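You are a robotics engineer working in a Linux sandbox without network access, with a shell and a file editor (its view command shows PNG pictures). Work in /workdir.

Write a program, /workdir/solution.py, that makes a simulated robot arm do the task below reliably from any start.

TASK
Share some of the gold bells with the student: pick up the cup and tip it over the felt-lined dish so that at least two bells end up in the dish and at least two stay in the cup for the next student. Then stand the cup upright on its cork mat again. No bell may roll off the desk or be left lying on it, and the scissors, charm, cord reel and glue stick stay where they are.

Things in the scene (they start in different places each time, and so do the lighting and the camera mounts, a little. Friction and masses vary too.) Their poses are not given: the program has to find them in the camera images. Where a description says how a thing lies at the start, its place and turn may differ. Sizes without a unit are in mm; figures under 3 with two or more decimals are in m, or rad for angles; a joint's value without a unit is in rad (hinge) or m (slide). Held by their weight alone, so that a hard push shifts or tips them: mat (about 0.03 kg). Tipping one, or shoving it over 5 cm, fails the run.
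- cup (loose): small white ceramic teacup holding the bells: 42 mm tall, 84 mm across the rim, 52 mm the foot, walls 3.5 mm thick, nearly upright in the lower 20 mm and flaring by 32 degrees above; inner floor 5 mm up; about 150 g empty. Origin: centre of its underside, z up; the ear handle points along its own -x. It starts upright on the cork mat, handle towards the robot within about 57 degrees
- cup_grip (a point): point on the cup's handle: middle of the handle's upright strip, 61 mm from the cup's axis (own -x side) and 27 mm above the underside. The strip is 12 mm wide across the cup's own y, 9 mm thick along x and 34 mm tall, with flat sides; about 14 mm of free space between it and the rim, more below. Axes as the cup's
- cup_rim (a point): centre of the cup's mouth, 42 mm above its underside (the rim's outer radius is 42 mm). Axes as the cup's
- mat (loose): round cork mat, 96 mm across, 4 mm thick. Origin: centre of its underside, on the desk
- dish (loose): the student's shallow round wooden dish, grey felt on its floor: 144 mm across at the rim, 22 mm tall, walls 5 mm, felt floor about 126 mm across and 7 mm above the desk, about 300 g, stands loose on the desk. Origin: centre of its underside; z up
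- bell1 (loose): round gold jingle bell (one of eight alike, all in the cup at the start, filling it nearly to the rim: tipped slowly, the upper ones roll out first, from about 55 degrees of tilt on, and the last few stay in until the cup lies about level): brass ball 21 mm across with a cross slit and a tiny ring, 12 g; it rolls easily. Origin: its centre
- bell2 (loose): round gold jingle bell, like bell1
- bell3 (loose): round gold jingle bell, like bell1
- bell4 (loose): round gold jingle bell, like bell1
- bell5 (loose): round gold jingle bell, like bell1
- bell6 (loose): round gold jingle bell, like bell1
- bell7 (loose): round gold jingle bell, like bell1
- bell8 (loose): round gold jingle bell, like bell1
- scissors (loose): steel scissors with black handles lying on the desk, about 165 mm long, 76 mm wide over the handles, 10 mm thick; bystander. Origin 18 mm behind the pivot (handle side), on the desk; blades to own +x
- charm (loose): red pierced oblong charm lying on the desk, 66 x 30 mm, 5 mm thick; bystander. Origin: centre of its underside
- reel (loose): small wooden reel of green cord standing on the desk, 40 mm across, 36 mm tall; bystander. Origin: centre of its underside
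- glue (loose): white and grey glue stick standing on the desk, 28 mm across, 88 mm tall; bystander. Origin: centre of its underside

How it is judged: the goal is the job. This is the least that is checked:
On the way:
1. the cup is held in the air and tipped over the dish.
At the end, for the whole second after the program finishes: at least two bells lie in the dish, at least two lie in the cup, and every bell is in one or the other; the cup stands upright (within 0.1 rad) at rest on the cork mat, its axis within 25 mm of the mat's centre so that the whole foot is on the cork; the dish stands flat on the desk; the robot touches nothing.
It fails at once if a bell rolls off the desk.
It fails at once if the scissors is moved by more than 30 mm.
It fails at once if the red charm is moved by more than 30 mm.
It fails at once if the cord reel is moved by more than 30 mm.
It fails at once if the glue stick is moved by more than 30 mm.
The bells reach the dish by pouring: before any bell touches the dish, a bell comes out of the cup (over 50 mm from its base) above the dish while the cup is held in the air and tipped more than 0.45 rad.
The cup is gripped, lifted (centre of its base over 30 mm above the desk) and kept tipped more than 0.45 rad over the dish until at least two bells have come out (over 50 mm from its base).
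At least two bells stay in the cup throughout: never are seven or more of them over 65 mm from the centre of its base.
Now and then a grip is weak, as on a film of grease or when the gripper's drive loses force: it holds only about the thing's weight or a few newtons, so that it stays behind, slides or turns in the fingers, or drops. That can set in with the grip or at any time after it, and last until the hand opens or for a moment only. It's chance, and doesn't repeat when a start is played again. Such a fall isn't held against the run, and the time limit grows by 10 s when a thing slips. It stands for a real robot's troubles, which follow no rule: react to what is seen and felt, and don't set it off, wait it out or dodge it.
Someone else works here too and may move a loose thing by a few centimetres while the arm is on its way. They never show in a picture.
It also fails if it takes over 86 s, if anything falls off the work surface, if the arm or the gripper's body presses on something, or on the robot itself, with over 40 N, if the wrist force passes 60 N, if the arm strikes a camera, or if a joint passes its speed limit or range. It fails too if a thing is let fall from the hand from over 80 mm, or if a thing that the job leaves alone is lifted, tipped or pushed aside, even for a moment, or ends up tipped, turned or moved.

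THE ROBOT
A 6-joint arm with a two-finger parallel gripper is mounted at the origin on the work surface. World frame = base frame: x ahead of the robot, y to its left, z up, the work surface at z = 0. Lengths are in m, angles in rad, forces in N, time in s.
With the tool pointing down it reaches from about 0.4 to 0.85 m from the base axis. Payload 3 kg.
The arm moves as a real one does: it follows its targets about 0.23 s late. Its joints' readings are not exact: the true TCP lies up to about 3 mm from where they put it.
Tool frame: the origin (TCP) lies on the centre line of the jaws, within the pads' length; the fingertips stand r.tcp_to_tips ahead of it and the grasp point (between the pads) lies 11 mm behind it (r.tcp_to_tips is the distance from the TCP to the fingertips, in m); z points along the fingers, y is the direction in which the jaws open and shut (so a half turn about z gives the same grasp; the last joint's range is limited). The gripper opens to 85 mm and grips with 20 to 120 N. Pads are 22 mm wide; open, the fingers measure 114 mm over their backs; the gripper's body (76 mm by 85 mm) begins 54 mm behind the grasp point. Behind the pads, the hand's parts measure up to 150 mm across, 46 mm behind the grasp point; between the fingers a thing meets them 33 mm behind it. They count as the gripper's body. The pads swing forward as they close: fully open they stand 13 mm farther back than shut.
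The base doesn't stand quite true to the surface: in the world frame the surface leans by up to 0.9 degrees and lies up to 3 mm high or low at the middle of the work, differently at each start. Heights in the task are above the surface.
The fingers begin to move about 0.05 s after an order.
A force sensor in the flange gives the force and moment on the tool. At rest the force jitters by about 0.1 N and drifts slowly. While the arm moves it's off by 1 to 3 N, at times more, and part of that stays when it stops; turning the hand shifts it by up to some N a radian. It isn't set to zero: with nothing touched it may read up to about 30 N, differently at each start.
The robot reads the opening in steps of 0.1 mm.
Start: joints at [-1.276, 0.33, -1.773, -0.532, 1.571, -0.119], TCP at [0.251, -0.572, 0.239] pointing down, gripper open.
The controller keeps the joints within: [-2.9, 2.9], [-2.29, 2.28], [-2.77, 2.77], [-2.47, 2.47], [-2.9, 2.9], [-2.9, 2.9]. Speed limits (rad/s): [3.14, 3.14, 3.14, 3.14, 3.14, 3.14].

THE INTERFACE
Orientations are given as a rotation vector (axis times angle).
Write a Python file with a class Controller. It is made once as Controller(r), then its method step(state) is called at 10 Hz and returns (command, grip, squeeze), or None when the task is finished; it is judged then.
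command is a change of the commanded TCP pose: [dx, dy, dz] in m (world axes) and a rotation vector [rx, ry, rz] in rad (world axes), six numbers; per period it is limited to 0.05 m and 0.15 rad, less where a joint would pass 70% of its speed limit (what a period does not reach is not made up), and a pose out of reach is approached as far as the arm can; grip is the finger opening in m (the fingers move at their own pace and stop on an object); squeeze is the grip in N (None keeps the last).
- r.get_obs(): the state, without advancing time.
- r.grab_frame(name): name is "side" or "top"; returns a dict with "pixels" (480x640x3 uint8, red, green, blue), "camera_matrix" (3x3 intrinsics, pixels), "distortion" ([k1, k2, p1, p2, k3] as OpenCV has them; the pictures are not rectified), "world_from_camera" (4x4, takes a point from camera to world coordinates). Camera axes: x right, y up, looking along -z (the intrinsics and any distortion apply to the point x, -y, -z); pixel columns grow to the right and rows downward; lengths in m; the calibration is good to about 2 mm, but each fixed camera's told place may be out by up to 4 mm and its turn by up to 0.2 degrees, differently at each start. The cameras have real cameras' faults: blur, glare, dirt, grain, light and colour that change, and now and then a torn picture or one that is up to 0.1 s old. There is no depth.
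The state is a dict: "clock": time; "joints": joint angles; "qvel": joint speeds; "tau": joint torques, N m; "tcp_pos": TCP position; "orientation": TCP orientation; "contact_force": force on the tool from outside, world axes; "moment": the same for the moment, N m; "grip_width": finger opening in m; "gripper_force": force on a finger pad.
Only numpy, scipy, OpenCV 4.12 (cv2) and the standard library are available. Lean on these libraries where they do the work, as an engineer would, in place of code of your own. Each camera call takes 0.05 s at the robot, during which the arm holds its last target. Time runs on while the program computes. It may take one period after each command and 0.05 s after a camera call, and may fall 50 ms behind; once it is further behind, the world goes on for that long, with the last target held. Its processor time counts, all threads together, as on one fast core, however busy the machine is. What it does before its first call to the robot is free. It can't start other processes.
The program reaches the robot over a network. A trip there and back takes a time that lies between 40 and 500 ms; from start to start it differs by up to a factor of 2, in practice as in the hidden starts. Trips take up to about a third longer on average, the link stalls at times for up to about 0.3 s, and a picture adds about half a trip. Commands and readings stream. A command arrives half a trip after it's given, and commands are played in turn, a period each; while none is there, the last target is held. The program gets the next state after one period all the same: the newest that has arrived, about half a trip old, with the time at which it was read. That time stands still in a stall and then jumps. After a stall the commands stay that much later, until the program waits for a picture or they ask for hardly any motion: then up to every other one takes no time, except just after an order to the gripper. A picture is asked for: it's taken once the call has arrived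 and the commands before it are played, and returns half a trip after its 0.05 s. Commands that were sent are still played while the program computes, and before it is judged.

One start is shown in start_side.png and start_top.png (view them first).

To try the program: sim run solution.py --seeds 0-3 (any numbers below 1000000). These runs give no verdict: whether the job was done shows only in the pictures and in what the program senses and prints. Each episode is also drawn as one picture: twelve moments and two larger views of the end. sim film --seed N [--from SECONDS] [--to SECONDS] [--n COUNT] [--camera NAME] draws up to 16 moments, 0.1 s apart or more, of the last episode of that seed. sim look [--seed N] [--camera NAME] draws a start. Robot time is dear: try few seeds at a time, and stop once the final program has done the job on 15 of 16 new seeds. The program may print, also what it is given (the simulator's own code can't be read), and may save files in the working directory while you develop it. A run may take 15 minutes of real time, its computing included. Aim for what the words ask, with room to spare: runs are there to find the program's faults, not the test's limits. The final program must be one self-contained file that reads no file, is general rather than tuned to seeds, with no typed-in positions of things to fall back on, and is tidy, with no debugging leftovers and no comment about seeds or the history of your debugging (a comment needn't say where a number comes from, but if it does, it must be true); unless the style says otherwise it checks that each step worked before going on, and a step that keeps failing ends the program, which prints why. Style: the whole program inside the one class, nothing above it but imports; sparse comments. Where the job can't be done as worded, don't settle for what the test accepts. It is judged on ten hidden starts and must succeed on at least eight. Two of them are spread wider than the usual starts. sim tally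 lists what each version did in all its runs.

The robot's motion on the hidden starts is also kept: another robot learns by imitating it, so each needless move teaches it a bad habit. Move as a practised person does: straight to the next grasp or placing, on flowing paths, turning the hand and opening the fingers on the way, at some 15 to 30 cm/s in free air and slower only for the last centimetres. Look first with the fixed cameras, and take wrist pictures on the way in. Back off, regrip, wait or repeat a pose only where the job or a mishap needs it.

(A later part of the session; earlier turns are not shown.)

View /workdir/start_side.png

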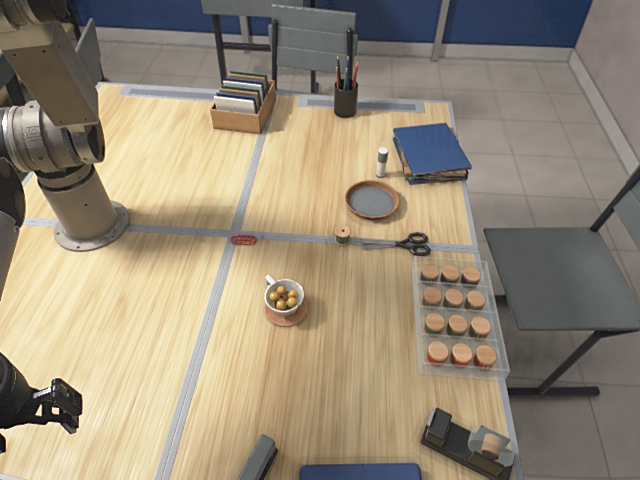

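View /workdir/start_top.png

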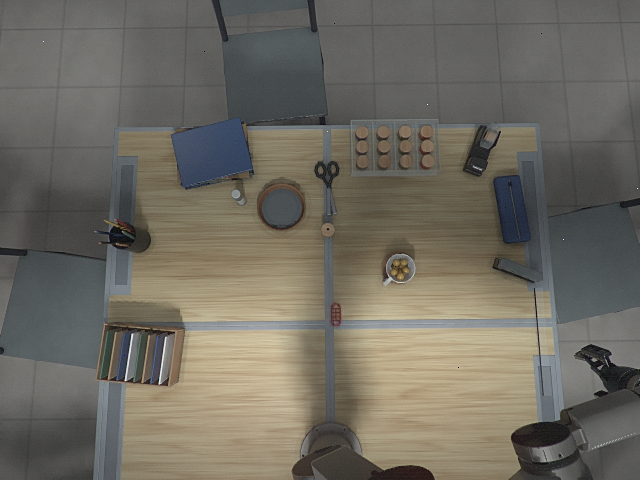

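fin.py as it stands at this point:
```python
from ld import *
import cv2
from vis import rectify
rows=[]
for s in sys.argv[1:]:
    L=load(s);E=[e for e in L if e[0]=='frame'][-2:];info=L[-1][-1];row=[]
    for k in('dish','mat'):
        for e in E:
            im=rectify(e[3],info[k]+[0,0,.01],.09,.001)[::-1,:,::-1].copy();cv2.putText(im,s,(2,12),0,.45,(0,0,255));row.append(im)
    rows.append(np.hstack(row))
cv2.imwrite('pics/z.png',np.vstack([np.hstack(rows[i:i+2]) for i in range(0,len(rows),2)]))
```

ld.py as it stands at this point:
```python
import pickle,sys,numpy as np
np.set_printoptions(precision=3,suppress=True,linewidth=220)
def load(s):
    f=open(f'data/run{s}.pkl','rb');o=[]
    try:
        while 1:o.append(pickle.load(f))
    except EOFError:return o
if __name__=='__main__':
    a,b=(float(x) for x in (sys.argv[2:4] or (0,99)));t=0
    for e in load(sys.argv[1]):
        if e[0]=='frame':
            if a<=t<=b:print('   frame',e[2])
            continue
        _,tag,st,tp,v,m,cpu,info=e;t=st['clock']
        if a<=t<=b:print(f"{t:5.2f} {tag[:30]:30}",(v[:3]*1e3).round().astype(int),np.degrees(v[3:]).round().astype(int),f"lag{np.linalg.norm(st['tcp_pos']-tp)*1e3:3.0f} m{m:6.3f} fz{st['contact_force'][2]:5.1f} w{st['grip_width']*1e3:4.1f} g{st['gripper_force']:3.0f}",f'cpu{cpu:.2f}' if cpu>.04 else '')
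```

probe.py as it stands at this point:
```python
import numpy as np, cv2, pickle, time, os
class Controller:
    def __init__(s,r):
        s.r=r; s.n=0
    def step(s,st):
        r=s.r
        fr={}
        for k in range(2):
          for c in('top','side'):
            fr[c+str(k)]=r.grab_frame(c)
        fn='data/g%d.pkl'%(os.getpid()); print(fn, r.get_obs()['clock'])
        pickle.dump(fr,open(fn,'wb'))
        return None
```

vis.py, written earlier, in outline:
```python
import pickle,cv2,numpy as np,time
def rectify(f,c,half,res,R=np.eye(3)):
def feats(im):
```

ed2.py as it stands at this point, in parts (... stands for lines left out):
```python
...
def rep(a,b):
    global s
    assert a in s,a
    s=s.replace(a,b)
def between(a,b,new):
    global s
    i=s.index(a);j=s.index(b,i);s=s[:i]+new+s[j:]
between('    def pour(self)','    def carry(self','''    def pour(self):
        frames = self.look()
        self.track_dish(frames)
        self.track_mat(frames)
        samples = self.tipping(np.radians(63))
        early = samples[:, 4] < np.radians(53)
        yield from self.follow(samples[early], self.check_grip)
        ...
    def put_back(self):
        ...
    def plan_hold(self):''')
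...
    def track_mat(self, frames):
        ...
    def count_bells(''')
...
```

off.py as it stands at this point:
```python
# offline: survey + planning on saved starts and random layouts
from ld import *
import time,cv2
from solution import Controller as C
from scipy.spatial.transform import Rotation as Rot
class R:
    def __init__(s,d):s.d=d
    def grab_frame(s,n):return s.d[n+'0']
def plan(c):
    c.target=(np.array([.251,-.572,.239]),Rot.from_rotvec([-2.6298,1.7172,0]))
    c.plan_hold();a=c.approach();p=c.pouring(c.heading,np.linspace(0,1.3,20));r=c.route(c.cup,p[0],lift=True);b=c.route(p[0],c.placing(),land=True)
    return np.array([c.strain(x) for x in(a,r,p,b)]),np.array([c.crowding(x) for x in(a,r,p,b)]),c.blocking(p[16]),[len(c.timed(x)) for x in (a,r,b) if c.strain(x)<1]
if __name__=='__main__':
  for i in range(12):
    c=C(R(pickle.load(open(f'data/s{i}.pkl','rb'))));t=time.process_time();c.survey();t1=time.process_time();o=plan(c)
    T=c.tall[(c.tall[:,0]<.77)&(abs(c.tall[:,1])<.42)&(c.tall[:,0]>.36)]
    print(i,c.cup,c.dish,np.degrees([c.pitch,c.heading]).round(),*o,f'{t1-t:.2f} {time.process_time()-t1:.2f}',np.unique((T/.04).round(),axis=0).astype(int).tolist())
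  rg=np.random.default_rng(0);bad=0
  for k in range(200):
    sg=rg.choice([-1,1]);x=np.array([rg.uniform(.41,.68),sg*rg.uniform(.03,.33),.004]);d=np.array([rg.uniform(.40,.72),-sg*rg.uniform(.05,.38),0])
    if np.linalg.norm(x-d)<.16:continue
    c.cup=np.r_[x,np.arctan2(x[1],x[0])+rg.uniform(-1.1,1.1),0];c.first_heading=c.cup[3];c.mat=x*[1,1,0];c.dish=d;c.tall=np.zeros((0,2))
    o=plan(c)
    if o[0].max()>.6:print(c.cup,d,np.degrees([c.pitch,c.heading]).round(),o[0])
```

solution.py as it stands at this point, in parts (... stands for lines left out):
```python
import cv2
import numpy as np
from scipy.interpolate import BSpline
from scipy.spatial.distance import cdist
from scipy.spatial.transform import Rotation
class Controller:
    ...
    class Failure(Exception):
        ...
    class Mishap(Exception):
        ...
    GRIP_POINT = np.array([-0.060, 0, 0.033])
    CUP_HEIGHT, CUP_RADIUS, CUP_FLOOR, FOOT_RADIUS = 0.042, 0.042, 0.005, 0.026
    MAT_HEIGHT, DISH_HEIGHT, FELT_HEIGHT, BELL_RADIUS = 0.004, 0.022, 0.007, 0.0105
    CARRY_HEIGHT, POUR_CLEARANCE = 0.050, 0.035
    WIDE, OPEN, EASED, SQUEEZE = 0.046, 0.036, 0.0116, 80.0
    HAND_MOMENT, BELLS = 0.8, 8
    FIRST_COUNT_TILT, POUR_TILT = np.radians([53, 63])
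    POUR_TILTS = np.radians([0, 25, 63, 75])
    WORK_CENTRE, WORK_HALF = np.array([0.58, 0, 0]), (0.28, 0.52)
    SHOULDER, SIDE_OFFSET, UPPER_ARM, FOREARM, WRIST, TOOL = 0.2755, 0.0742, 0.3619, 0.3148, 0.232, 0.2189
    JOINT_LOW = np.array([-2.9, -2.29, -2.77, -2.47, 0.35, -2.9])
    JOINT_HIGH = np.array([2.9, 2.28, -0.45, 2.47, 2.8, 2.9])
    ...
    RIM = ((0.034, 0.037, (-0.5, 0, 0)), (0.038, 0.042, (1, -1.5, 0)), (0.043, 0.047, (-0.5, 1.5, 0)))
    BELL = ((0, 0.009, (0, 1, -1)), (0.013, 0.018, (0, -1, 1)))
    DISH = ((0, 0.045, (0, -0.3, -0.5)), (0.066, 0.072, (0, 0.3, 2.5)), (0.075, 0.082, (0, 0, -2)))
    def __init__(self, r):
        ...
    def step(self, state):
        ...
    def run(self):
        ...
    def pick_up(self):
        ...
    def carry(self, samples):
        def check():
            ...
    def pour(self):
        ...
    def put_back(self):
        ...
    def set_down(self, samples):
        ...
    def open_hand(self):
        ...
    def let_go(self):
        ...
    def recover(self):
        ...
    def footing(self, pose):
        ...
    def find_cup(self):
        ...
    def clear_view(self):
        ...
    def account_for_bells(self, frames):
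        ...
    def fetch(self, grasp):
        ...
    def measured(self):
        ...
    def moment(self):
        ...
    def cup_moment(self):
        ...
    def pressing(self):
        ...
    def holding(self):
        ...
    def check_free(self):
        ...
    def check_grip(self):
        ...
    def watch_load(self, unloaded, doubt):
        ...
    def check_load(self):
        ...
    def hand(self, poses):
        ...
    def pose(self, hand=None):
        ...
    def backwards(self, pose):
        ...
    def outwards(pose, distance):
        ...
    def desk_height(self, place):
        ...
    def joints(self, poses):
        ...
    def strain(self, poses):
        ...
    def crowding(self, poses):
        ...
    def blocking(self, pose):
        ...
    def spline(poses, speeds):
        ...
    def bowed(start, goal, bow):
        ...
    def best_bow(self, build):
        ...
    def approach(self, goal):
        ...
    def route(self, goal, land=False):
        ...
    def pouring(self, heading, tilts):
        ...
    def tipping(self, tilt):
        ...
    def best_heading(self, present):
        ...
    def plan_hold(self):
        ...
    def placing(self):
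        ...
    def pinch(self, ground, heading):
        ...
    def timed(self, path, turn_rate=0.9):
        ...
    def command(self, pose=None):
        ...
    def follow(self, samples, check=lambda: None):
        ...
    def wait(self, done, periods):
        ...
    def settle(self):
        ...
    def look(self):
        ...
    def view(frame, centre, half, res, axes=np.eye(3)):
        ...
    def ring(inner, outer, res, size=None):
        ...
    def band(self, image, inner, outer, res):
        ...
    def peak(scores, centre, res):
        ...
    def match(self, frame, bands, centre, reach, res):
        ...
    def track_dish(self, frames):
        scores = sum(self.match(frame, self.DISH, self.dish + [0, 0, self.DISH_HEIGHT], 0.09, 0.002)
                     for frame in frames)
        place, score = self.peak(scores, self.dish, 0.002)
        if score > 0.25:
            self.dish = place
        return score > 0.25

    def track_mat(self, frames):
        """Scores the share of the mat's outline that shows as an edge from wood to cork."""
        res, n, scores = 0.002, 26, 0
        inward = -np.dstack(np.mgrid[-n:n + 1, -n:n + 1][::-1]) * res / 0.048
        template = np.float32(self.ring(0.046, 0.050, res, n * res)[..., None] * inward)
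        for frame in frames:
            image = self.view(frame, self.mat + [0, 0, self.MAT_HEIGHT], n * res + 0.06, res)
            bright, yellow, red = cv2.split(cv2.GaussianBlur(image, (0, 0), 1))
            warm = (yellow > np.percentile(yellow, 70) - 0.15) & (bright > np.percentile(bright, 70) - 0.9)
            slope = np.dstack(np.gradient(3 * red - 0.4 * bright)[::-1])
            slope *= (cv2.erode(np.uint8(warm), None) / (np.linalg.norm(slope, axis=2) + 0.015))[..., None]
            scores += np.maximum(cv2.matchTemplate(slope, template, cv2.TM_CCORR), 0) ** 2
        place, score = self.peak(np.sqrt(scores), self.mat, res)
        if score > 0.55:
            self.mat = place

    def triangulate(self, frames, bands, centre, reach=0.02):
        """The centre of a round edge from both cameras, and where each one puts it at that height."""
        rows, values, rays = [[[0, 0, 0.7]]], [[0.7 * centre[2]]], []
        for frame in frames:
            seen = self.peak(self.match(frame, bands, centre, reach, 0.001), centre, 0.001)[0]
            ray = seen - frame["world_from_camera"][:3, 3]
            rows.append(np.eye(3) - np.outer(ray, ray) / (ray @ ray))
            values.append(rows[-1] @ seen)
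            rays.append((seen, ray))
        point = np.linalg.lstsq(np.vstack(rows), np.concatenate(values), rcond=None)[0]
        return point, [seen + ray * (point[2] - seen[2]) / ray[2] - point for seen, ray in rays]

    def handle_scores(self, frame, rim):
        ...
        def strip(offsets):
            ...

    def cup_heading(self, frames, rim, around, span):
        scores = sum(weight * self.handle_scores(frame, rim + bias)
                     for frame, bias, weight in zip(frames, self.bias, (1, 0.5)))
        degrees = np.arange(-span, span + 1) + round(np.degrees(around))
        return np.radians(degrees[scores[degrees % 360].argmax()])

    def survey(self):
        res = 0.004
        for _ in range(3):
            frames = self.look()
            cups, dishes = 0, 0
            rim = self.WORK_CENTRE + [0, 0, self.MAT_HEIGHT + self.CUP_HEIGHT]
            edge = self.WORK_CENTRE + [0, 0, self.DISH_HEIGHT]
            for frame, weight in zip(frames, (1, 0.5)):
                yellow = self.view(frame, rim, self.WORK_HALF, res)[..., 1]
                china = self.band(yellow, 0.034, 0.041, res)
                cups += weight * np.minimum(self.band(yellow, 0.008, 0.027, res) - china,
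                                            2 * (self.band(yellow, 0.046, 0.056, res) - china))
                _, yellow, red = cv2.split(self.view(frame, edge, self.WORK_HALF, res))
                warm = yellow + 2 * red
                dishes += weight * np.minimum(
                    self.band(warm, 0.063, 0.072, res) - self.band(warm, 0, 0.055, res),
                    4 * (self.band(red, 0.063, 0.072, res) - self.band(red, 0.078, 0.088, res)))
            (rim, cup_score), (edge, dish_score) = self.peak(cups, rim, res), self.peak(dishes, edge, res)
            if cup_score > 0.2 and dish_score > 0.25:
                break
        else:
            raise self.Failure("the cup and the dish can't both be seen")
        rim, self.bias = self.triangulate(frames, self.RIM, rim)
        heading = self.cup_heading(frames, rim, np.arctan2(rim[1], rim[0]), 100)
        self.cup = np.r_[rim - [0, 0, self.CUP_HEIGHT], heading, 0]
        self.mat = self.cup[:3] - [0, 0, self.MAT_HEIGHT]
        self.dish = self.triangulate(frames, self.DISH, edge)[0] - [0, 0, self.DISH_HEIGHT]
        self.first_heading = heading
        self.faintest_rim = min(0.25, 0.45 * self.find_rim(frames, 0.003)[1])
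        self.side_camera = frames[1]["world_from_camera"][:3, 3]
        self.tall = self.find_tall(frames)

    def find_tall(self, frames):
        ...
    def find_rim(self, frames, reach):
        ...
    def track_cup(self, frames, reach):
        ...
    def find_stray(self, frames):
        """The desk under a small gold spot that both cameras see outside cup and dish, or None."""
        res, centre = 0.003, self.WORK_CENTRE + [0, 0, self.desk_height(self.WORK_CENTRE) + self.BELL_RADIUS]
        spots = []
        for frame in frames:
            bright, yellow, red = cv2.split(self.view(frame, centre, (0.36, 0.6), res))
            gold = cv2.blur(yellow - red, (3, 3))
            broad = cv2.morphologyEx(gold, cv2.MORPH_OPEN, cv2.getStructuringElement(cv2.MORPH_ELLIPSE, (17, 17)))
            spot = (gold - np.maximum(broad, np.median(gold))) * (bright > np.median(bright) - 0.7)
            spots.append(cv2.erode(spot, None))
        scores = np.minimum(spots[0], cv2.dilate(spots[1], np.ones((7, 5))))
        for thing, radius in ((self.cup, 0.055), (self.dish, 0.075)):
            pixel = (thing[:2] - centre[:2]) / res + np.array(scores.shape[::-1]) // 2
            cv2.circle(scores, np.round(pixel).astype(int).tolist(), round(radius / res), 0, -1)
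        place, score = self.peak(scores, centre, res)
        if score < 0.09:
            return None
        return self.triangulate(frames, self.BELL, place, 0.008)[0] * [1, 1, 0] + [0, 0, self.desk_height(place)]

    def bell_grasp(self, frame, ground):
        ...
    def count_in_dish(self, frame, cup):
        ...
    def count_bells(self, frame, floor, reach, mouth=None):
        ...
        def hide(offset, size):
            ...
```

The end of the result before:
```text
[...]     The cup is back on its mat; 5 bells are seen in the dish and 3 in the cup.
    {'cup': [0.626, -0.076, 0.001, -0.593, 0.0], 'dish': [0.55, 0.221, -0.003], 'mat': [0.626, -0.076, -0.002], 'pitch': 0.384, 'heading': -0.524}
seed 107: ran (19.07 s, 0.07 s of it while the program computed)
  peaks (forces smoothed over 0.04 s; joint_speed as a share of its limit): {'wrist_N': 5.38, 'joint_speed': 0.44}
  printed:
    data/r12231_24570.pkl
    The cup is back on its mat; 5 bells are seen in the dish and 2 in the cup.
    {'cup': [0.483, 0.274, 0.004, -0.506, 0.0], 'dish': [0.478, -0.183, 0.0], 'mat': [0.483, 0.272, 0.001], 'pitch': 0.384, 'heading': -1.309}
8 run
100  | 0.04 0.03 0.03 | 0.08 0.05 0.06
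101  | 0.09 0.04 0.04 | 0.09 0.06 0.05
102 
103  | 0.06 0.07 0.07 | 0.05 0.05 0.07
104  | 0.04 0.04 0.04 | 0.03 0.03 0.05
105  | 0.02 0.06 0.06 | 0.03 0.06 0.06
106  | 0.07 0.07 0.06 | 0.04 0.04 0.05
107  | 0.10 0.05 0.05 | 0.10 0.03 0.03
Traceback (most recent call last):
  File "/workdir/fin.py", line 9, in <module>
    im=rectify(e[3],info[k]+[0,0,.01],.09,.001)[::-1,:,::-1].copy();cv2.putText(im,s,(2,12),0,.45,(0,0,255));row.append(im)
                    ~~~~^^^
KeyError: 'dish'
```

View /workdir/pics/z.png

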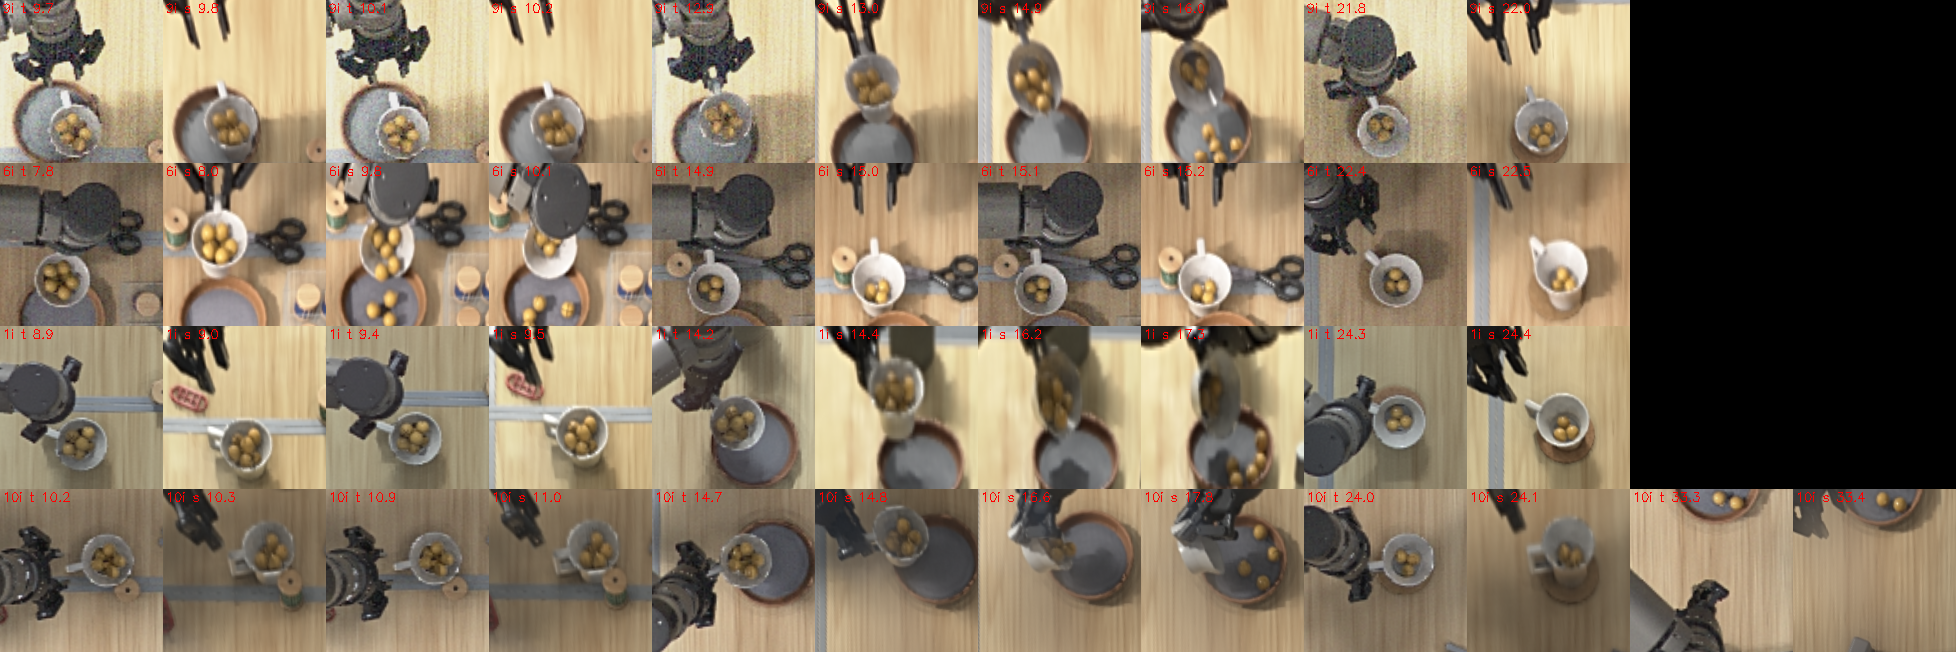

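```bash
cd /workdir; python3 fin.py 100 101 103 104 105 106 107 107; cat > sv.py <<'E'
from ld import *
import cv2
from solution import Controller as C
c=C(None);res=.004
D={str(i):[pickle.load(open(f'data/s{i}.pkl','rb'))[k] for k in('top0','side0')] for i in range(12)}
for s in range(100,108): D[str(s)]=[e[3] for e in load(s) if e[0]=='frame'][:2]
def two(S,cen):
    S=S.copy();p,v=c.peak(S,cen,res);cv2.circle(S,cv2.minMaxLoc(S)[3],12,0,-1);return f'({p[0]:.2f},{p[1]:5.2f}) {v:.2f} {S.max():.2f} '
if __name__=='__main__':
  for s,F in D.items():
    rim=c.WORK_CENTRE+[0,0,.046];edge=c.WORK_CENTRE+[0,0,.022];A=[];B=[]
    for frame in F:
        y=c.view(frame,rim,c.WORK_HALF,res)[...,1];ch=c.band(y,.034,.041,res)
        A.append(np.minimum(c.band(y,.008,.027,res)-ch,2*(c.band(y,.046,.056,res)-ch)))
        _,y,r=cv2.split(c.view(frame,edge,c.WORK_HALF,res));w=y+2*r
        B.append(np.minimum(c.band(w,.063,.072,res)-c.band(w,0,.055,res),4*(c.band(r,.063,.072,res)-c.band(r,.078,.088,res))))
    print(f'{s:4}',*[two(x,rim) for x in A+[A[0]+.5*A[1]]],'|',*[two(x,rim) for x in B+[B[0]+.5*B[1]]])
  cv2.imwrite('pics/p.png',np.hstack([f['pixels'][...,::-1] for f in D['102']]))
E
python3 sv.py
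```

View /workdir/pics/p.png

View /workdir/pics/z.png

```text
0    (0.50, 0.26) 0.17 0.10  (0.49, 0.26) 0.30 0.16  (0.49, 0.26) 0.30 0.13  | (0.49,-0.09) 0.59 0.19  (0.48,-0.10) 0.83 0.27  (0.48,-0.09) 0.87 0.25 
1    (0.45,-0.24) 0.39 0.14  (0.46,-0.26) 0.40 0.17  (0.45,-0.25) 0.40 0.12  | (0.61, 0.36) 0.66 0.18  (0.62, 0.34) 0.74 0.20  (0.61, 0.36) 0.63 0.21 
2    (0.60, 0.06) 0.37 0.13  (0.60, 0.05) 0.40 0.19  (0.60, 0.06) 0.53 0.15  | (0.55,-0.12) 0.46 0.17  (0.56,-0.12) 0.62 0.19  (0.56,-0.12) 0.70 0.21 
3    (0.56,-0.27) 0.36 0.12  (0.57,-0.28) 0.41 0.18  (0.56,-0.27) 0.55 0.15  | (0.52, 0.16) 0.40 0.17  (0.52, 0.15) 0.52 0.25  (0.52, 0.16) 0.44 0.25 
4    (0.50, 0.17) 0.41 0.11  (0.49, 0.17) 0.45 0.18  (0.49, 0.17) 0.62 0.14  | (0.65,-0.26) 0.61 0.19  (0.65,-0.26) 0.78 0.26  (0.65,-0.26) 0.92 0.27 
5    (0.54,-0.16) 0.38 0.13  (0.54,-0.16) 0.38 0.17  (0.54,-0.16) 0.51 0.12  | (0.65, 0.15) 0.38 0.14  (0.65, 0.14) 0.75 0.18  (0.65, 0.15) 0.70 0.15 
6    (0.47, 0.13) 0.38 0.11  (0.47, 0.13) 0.33 0.18  (0.47, 0.13) 0.51 0.14  | (0.68,-0.13) 0.42 0.17  (0.69,-0.13) 0.47 0.24  (0.69,-0.13) 0.61 0.26 
7    (0.49,-0.23) 0.34 0.12  (0.49,-0.23) 0.36 0.18  (0.49,-0.23) 0.48 0.16  | (0.48, 0.27) 0.35 0.18  (0.48, 0.27) 0.66 0.22  (0.48, 0.27) 0.68 0.27 
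8    (0.57, 0.20) 0.38 0.11  (0.57, 0.19) 0.39 0.17  (0.57, 0.19) 0.49 0.12  | (0.68,-0.17) 0.39 0.19  (0.68,-0.18) 0.43 0.20  (0.68,-0.18) 0.46 0.18 
9    (0.62,-0.24) 0.42 0.14  (0.61,-0.24) 0.42 0.15  (0.62,-0.24) 0.55 0.12  | (0.48, 0.06) 0.62 0.17  (0.48, 0.06) 0.54 0.15  (0.48, 0.06) 0.78 0.22 
10   (0.59, 0.22) 0.42 0.14  (0.58, 0.23) 0.34 0.15  (0.59, 0.23) 0.51 0.17  | (0.54,-0.22) 0.46 0.16  (0.54,-0.22) 0.37 0.16  (0.54,-0.22) 0.65 0.23 
11   (0.59, 0.06) 0.30 0.12  (0.59, 0.06) 0.35 0.17  (0.59, 0.06) 0.41 0.13  | (0.42,-0.22) 0.39 0.10  (0.43,-0.22) 0.59 0.17  (0.42,-0.22) 0.56 0.14 
100  (0.52, 0.17) 0.38 0.11  (0.52, 0.17) 0.36 0.18  (0.52, 0.17) 0.55 0.14  | (0.66,-0.20) 0.32 0.19  (0.66,-0.21) 0.32 0.17  (0.66,-0.21) 0.44 0.21 
101  (0.57,-0.07) 0.37 0.13  (0.57,-0.08) 0.26 0.16  (0.57,-0.08) 0.42 0.13  | (0.54, 0.16) 0.39 0.19  (0.54, 0.15) 0.47 0.18  (0.54, 0.16) 0.42 0.21 
102  (0.44, 0.23) 0.37 0.11  (0.44, 0.21) 0.29 0.13  (0.44, 0.22) 0.34 0.12  | (0.52,-0.10) 0.26 0.18  (0.52,-0.12) 0.48 0.19  (0.52,-0.11) 0.22 0.19 
103  (0.50,-0.16) 0.40 0.12  (0.50,-0.17) 0.47 0.18  (0.50,-0.17) 0.52 0.13  | (0.56, 0.20) 0.68 0.21  (0.56, 0.20) 1.01 0.29  (0.56, 0.20) 1.02 0.19 
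104  (0.53, 0.17) 0.45 0.10  (0.53, 0.17) 0.26 0.19  (0.53, 0.17) 0.58 0.12  | (0.61,-0.03) 0.48 0.18  (0.61,-0.04) 0.66 0.27  (0.61,-0.03) 0.71 0.27 
105  (0.61, 0.14) 0.32 0.11  (0.61, 0.13) 0.23 0.14  (0.61, 0.14) 0.32 0.12  | (0.48,-0.13) 0.51 0.16  (0.47,-0.14) 0.46 0.18  (0.48,-0.13) 0.56 0.21 
106  (0.63,-0.07) 0.41 0.13  (0.63,-0.07) 0.37 0.17  (0.63,-0.07) 0.56 0.13  | (0.55, 0.22) 0.48 0.18  (0.55, 0.21) 0.53 0.19  (0.55, 0.22) 0.55 0.19 
107  (0.49, 0.27) 0.38 0.15  (0.49, 0.27) 0.35 0.17  (0.49, 0.27) 0.54 0.15  | (0.48,-0.18) 0.71 0.22  (0.48,-0.18) 0.79 0.21  (0.48,-0.18) 1.10 0.22
```

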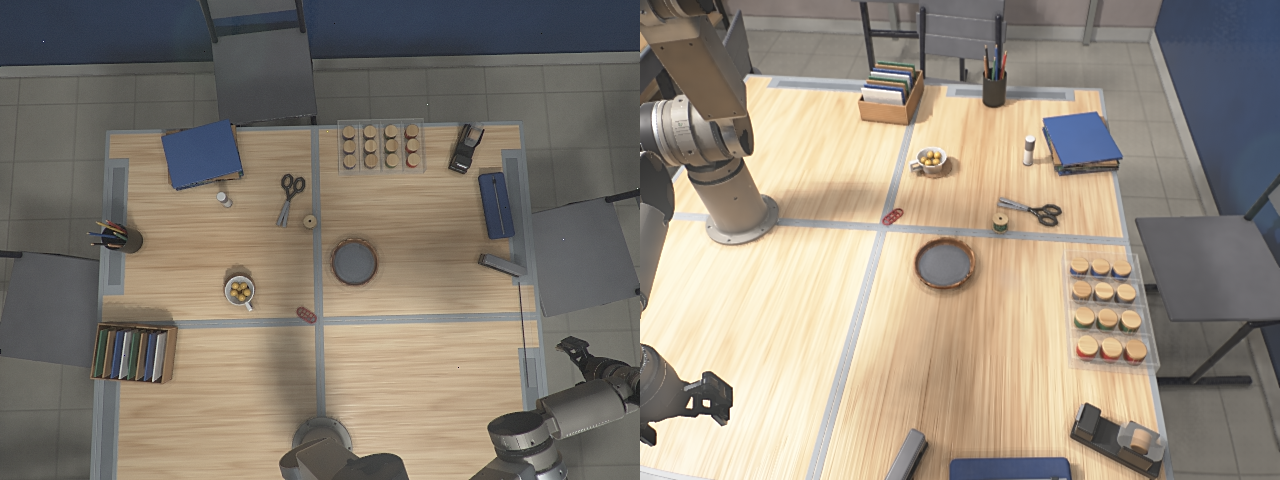

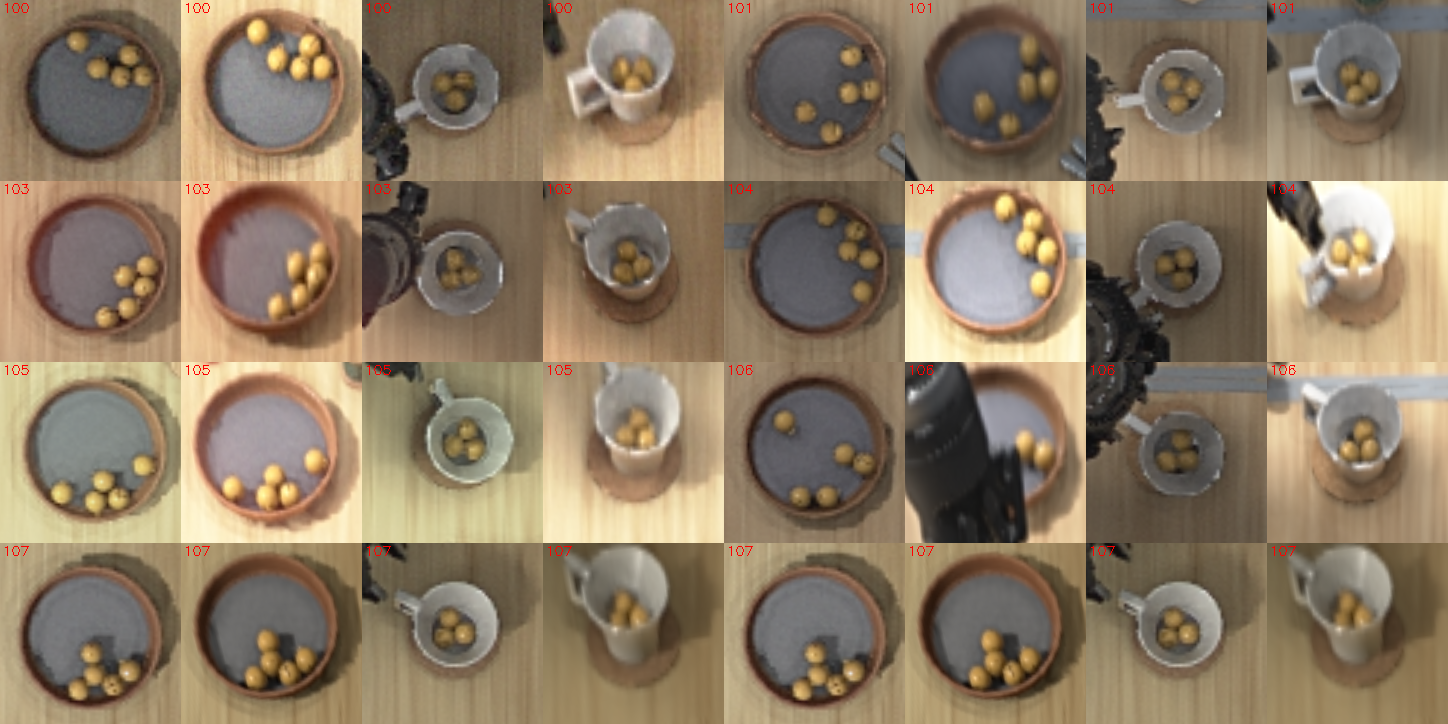

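```bash
cd /workdir; cat > ed7.py <<'E'
exec(open('ed2.py').read().split("between('    def pour")[0])
between('    def survey','        heading = self.cup_heading(frames, rim, np.arctan2','''    def cup_map(self, frame, centre, res):
        """High where gold lies inside a white ring."""
        yellow = self.view(frame, centre, self.WORK_HALF, res)[..., 1]
        china = self.band(yellow, 0.034, 0.041, res)
        return np.minimum(self.band(yellow, 0.008, 0.027, res) - china,
                          2 * (self.band(yellow, 0.046, 0.056, res) - china))

    def dish_map(self, frame, centre, res):
        """High where grey lies inside a reddish ring."""
        _, yellow, red = cv2.split(self.view(frame, centre, self.WORK_HALF, res))
        warm = yellow + 2 * red
        return np.minimum(self.band(warm, 0.063, 0.072, res) - self.band(warm, 0, 0.055, res),
                          4 * (self.band(red, 0.063, 0.072, res) - self.band(red, 0.078, 0.088, res)))

    def search(self, frames, scoring, height):
        """The best place on the desk; the slanted side view may put it some way off."""
        res, centre = 0.004, self.WORK_CENTRE + [0, 0, height]
        top, side = (scoring(frame, centre, res) for frame in frames)
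        return self.peak(top + cv2.dilate(side, np.ones((11, 5))), centre, res)

    def survey(self):
        for _ in range(3):
            frames = self.look()
            rim, cup_score = self.search(frames, self.cup_map, self.MAT_HEIGHT + self.CUP_HEIGHT)
            edge, dish_score = self.search(frames, self.dish_map, self.DISH_HEIGHT)
            if cup_score > 0.3 and dish_score > 0.4:
                break
        else:
            raise self.Failure("the cup and the dish can't both be seen")
        rim, self.bias = self.triangulate(frames, self.RIM, rim)
''')
rep("centre, reach=0.02)","centre, reach=0.026)")
rep('''        self.dish = self.triangulate(frames, self.DISH, edge)[0] - [0, 0, self.DISH_HEIGHT]
''','''        edge, self.dish_bias = self.triangulate(frames, self.DISH, edge)
        self.dish = edge - [0, 0, self.DISH_HEIGHT]
''')
rep('''        scores = sum(self.match(frame, self.DISH, self.dish + [0, 0, self.DISH_HEIGHT], 0.09, 0.002)
                     for frame in frames)
''','''        scores = sum(self.match(frame, self.DISH, self.dish + bias + [0, 0, self.DISH_HEIGHT], 0.09, 0.002)
                     for frame, bias in zip(frames, self.dish_bias))
''')
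rep('''        for frame in frames:
            image = self.view(frame, self.mat + [0, 0, self.MAT_HEIGHT]''','''        for frame, bias in zip(frames, self.bias):
            image = self.view(frame, self.mat + bias + [0, 0, self.MAT_HEIGHT]''')
rep('''        for frame in frames:
            bright, yellow, red = cv2.split(self.view(frame, centre, (0.36''','''        for frame, bias in zip(frames, self.bias):
            bright, yellow, red = cv2.split(self.view(frame, centre + bias, (0.36''')
rep("self.BELL, place, 0.008)","self.BELL, place, 0.014)")
open('solution.py','w').write(s)
E
python3 ed7.py; sed -i 's/range(2)/range(1)/' probe.py; sim run probe.py --seeds 20-43 > log.txt
awk '/^seed/{s=$2;sub(":","",s)} /data\/g/{print "mv",$1,"data/s" s ".pkl"}' log.txt | sh
cat > sv2.py <<'E'
from sv import *
from off import R,plan
from vis import rectify
for i in range(20,44): D[str(i)]=[pickle.load(open(f'data/s{i}.pkl','rb'))[k] for k in('top0','side0')]
ims=[]
for s,F in D.items():
    r=R({'top0':F[0],'side0':F[1]});r.get_obs=lambda:None;k=C(r);o=f'{s:4}'
    for fn,h in((k.cup_map,.046),(k.dish_map,.022)):
        cen=k.WORK_CENTRE+[0,0,h];o+=two(fn(F[0],cen,res)+cv2.dilate(fn(F[1],cen,res),np.ones((11,5))),cen)
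    k.survey();p=plan(k);ds=sum(k.match(f,k.DISH,k.dish+b+[0,0,.022],.004,.002) for f,b in zip(F,k.dish_bias)).max()
    print(o,(np.array([k.mat[2],k.dish[2]])*1e3).round(),(np.array(k.bias)[:,:2].ravel()*1e3).round(),(np.array(k.dish_bias)[:,:2].ravel()*1e3).round(),f'{k.find_rim(F,.003)[1]:.2f} {ds:.2f}',np.degrees([k.cup[3]-np.arctan2(k.cup[1],k.cup[0]),k.pitch,k.heading-k.cup[3]]).round(),p[0].max().round(2),p[1].max().round(2),k.find_stray(F))
    if int(s)>=20 and s not in('100','101','103','104','105','106','107'):
      for f,b,db in zip(F,k.bias,k.dish_bias):
        im=rectify(f,k.cup[:3]+b+[0,0,.042],.075,.001)[...,::-1].copy();cv2.circle(im,(75,75),42,(0,0,255));cv2.line(im,(75,75),(int(75-66*np.cos(k.cup[3])),int(75-66*np.sin(k.cup[3]))),(255,0,0));cv2.putText(im,s,(2,12),0,.45,(0,0,255));ims.append(im)
        im=rectify(f,k.dish+db+[0,0,.022],.09,.0012)[...,::-1].copy();cv2.circle(im,(75,75),60,(0,255,0));ims.append(im)
ims+=[ims[0]*0]*(-len(ims)%12)
cv2.imwrite('pics/z.png',np.vstack([np.hstack(ims[i:i+12]) for i in range(0,len(ims),12)]))
E
sed -i 's/c.plan_hold();a=c.approach();/c.plan_hold();a=c.approach(c.cup);/; s/r=c.route(c.cup,p\[0\],lift=True);b=c.route(p\[0\],c.placing(),land=True)/c.target=c.hand(c.cup);r=c.route(p[0]);c.target=c.hand(p[0]);b=c.route(c.placing(),land=True)/' off.py; python3 sv2.py
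```

View /workdir/pics/z.png

```text
0   (0.50, 0.26) 0.47 0.25 (0.49,-0.09) 1.41 0.46  [ 2. -2.] [ 3. -0. -3.  1.] [ 2.  1. -2. -2.] 0.44 1.14 [20. 22. 12.] 0.34 0.0 None
1   (0.45,-0.24) 0.79 0.23 (0.61, 0.36) 1.41 0.31  [-4. -7.] [-1.  2.  1. -3.] [-2.  3.  2. -8.] 0.85 1.13 [  6.   8. -22.] 0.0 0.0 None
2   (0.60, 0.06) 0.78 0.24 (0.55,-0.12) 1.07 0.34  [ 0. -1.] [ 1.  0. -1. -0.] [ 0.  1. -0. -1.] 0.77 0.98 [-25.  22. -25.] 0.0 0.0 None
3   (0.56,-0.27) 0.77 0.30 (0.52, 0.16) 0.91 0.42  [-1. -4.] [-0.  0.  0. -0.] [-0.  2.  0. -5.] 0.90 0.90 [ 35.  22. -24.] 0.0 0.0 None
4   (0.50, 0.17) 0.86 0.25 (0.65,-0.26) 1.39 0.43  [ 1. -2.] [ 0. -0. -0.  1.] [-1.  1.  1. -1.] 0.70 1.04 [-9.  8. 35.] 0.0 0.0 None
5   (0.54,-0.16) 0.75 0.22 (0.65, 0.15) 1.13 0.32  [-1. -1.] [-0.  1.  0. -1.] [ 0.  1. -0. -1.] 0.72 0.95 [ 7. 22. -6.] 0.23 0.0 None
6   (0.47, 0.13) 0.71 0.24 (0.68,-0.13) 0.90 0.41  [ 2. -2.] [-2. -1.  2.  3.] [-2.  1.  2. -1.] 0.71 0.89 [-48.   8. -58.] 0.0 0.0 None
7   (0.49,-0.23) 0.69 0.27 (0.48, 0.27) 1.01 0.41  [ 1. -0.] [ 0. -0. -0.  0.] [ 1.  1. -1. -1.] 0.75 0.96 [8. 8. 2.] 0.03 0.0 None
8   (0.57, 0.20) 0.77 0.22 (0.68,-0.17) 0.83 0.40  [-2. -4.] [ 1.  1. -1. -3.] [-0.  2.  0. -3.] 0.74 0.85 [-70.  22.  -9.] 0.0 0.0 None
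9   (0.62,-0.24) 0.84 0.20 (0.48, 0.06) 1.16 0.32  [ 1. -1.] [ 3.  0. -3. -0.] [ 5.  2. -5. -2.] 0.83 0.93 [-49.  22.  -5.] 0.0 0.0 None
10  (0.59, 0.22) 0.76 0.25 (0.54,-0.22) 0.83 0.32  [4. 1.] [ 1. -2. -1.  4.] [ 2. -0. -2.  1.] 0.66 0.85 [-11.  22.   5.] 0.0 0.0 None
11  (0.59, 0.06) 0.66 0.24 (0.42,-0.22) 0.98 0.25  [-1. -2.] [-2.  0.  2. -0.] [-3.  1.  3. -1.] 0.62 0.89 [13. 22. 26.] 0.0 0.0 None
100 (0.52, 0.17) 0.74 0.22 (0.66,-0.20) 0.64 0.29  [-0. -1.] [-0.  0. -0.  0.] [ 0.  1. -0. -1.] 0.66 0.78 [ 5. 15. 22.] 0.02 0.0 None
101 (0.57,-0.07) 0.64 0.22 (0.54, 0.16) 0.86 0.29  [-2. -5.] [ 0.  1. -0. -2.] [ 0.  3.  0. -6.] 0.68 0.85 [ 16.  22. -24.] 0.27 0.0 None
102 (0.44, 0.23) 0.67 0.21 (0.52,-0.10) 0.74 0.30  [-4. -7.] [ 1.  3. -1. -5.] [ 0.  4. -0. -6.] 0.65 0.82 [2. 0. 1.] 0.03 0.0 None
103 (0.50,-0.16) 0.88 0.26 (0.56, 0.20) 1.70 0.50  [-1. -2.] [ 3.  1. -3. -2.] [ 5.  2. -5. -4.] 0.88 1.09 [-6.  8. -5.] 0.0 0.0 None
104 (0.53, 0.17) 0.71 0.22 (0.61,-0.03) 1.13 0.44  [ 0. -2.] [ 0.  0. -0. -0.] [ 1.  1. -1. -2.] 0.67 1.00 [ 24.  22. -12.] 0.22 0.0 None
105 (0.61, 0.14) 0.55 0.20 (0.48,-0.13) 0.97 0.32  [-2. -3.] [ 3.  2. -3. -3.] [ 4.  3. -4. -4.] 0.61 0.87 [-70.  22. -18.] 0.0 0.0 None
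106 (0.63,-0.07) 0.78 0.23 (0.55, 0.22) 1.01 0.30  [-2. -3.] [-1.  1.  1. -1.] [-0.  2.  0. -4.] 0.80 1.00 [-28.  22.   4.] 0.0 0.0 None
107 (0.49, 0.27) 0.73 0.26 (0.48,-0.18) 1.50 0.41  [1. 0.] [ 1.  0. -1.  0.] [ 1.  0. -1. -0.] 0.65 1.20 [-58.  22. -46.] 0.0 0.0 None
20  (0.44,-0.25) 0.82 0.28 (0.51, 0.07) 1.18 0.35  [ 0. -4.] [-1. -0.  1.  0.] [-2.  2.  2. -4.] 0.85 1.01 [-14.   8.  -2.] 0.05 0.0 None
21  (0.55, 0.22) 0.80 0.22 (0.58,-0.16) 1.06 0.39  [-3. -3.] [ 3.  2. -3. -4.] [ 3.  3. -3. -4.] 0.73 0.89 [ 49.  22. -11.] 0.0 0.0 None
22  (0.61,-0.16) 0.77 0.22 (0.51, 0.06) 1.02 0.34  [ 1. -2.] [ 0. -0. -0.  1.] [-1.  1.  1. -2.] 0.72 0.87 [  9.  22. -39.] 0.0 0.0 None
23  (0.47, 0.11) 0.76 0.21 (0.55,-0.20) 1.03 0.33  [ 0. -0.] [ 3.  1. -3. -1.] [ 3.  1. -3. -1.] 0.71 0.91 [-58.  22.   0.] 0.1 0.0 None
24  (0.64,-0.12) 0.81 0.23 (0.46, 0.24) 1.06 0.41  [-6. -8.] [-1.  3.  1. -5.] [-0.  4.  1. -9.] 0.72 1.06 [ 59.  22. -63.] 0.0 0.0 None
25  (0.53, 0.06) 0.60 0.23 (0.53,-0.12) 0.85 0.36  [ 2. -0.] [-2. -1.  2.  2.] [-2. -0.  2.  0.] 0.75 0.84 [-15.   8.  24.] 0.0 0.0 None
26  (0.49, 0.20) 0.69 0.24 (0.50,-0.27) 0.81 0.32  [-2. -4.] [-2.  1.  2. -2.] [-3.  2.  3. -2.] 0.63 0.82 [47. 22. -9.] 0.0 0.0 None
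27  (0.66,-0.17) 0.74 0.28 (0.60, 0.21) 1.06 0.43  [ 1. -1.] [ 3. -0. -3.  0.] [ 3.  1. -3. -2.] 0.72 0.98 [38. 22.  6.] 0.0 0.0 None
28  (0.68, 0.16) 0.70 0.23 (0.55,-0.23) 1.23 0.36  [-1. -3.] [-1.  0.  1. -1.] [-1.  2.  1. -2.] 0.61 1.05 [-0. 22.  2.] 0.0 1.66 None
29  (0.60, 0.09) 0.64 0.19 (0.56,-0.32) 0.87 0.32  [-1.  1.] [ 0.  0. -0. -1.] [ 2. -0. -2.  0.] 0.61 0.90 [26. 22. -4.] 0.0 0.0 None
30  (0.50, 0.12) 0.75 0.25 (0.54,-0.10) 1.33 0.26  [-2. -2.] [-2.  1.  2. -2.] [-1.  1.  1. -1.] 0.77 1.14 [31.  8.  0.] 0.0 0.0 None
31  (0.47,-0.08) 0.51 0.27 (0.57, 0.13) 0.77 0.31  [-1. -2.] [ 6.  2. -6. -2.] [ 6.  3. -6. -5.] 0.57 0.74 [ 21.   0. -41.] 0.0 0.0 [ 0.923 -0.292 -0.002]
32  (0.48,-0.20) 0.76 0.19 (0.57, 0.27) 0.94 0.37  [-1. -3.] [-0.  0.  0. -1.] [-2.  1.  2. -3.] 0.78 0.93 [ 39.  15. -31.] 0.0 0.09 None
33  (0.53,-0.23) 0.66 0.24 (0.56, 0.24) 1.09 0.37  [-1. -4.] [ 0.  1. -0. -1.] [ 1.  3. -1. -5.] 0.61 0.96 [-9. 22.  2.] 0.0 0.0 None
34  (0.59, 0.34) 0.70 0.24 (0.48,-0.03) 1.14 0.39  [ 0. -1.] [-2. -1.  2.  1.] [-1.  1.  1. -1.] 0.60 1.00 [20. 22. 10.] 0.0 0.0 None
35  (0.58,-0.31) 0.68 0.22 (0.47, 0.17) 1.01 0.31  [-2. -4.] [ 1.  1. -1. -2.] [ 2.  2. -1. -4.] 0.81 0.95 [ 63.  22. -79.] 0.0 0.0 None
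36  (0.50, 0.08) 0.83 0.26 (0.47,-0.29) 1.07 0.34  [2. 1.] [-0. -1.  0.  3.] [ 0. -1. -0.  1.] 0.81 1.01 [-4.  0.  9.] 0.05 0.0 None
37  (0.60,-0.15) 0.69 0.23 (0.46, 0.16) 0.98 0.53  [ 1. -4.] [ 2. -0. -2.  0.] [ 2.  3. -2. -5.] 0.69 0.94 [-20.  22. -11.] 0.0 0.0 None
38  (0.60, 0.02) 0.63 0.24 (0.62,-0.24) 1.26 0.35  [2. 1.] [ 0. -1. -0.  2.] [ 1. -1. -1.  1.] 0.74 1.07 [11. 22.  2.] 0.0 0.0 None
39  (0.52,-0.06) 0.41 0.19 (0.58, 0.21) 0.85 0.29  [-1. -2.] [-0.  0.  0. -1.] [-1.  1.  1. -2.] 0.47 0.84 [ -9.   8. -15.] 0.0 0.0 None
40  (0.62,-0.08) 0.60 0.22 (0.46, 0.30) 0.92 0.34  [ 1. -0.] [-6. -1.  6.  3.] [-6. -1.  6.  1.] 0.74 0.93 [ 45.  22. -38.] 0.0 0.0 None
41  (0.60, 0.13) 0.81 0.22 (0.61,-0.09) 1.36 0.36  [-3. -4.] [-2.  1.  2. -3.] [-1.  2.  1. -3.] 0.72 1.12 [-17.  22.   5.] 0.0 0.0 None
42  (0.58, 0.12) 0.73 0.28 (0.48,-0.18) 1.31 0.36  [3. 1.] [-0. -1.  0.  3.] [ 0. -0. -0.  1.] 0.75 1.03 [-22.  22.  41.] 0.0 0.0 None
43  (0.58, 0.14) 0.74 0.25 (0.62,-0.22) 0.70 0.36  [-3. -4.] [-4.  1.  4. -2.] [-3.  2.  3. -2.] 0.76 0.79 [-21.  22.  22.] 0.0 0.53 None
```

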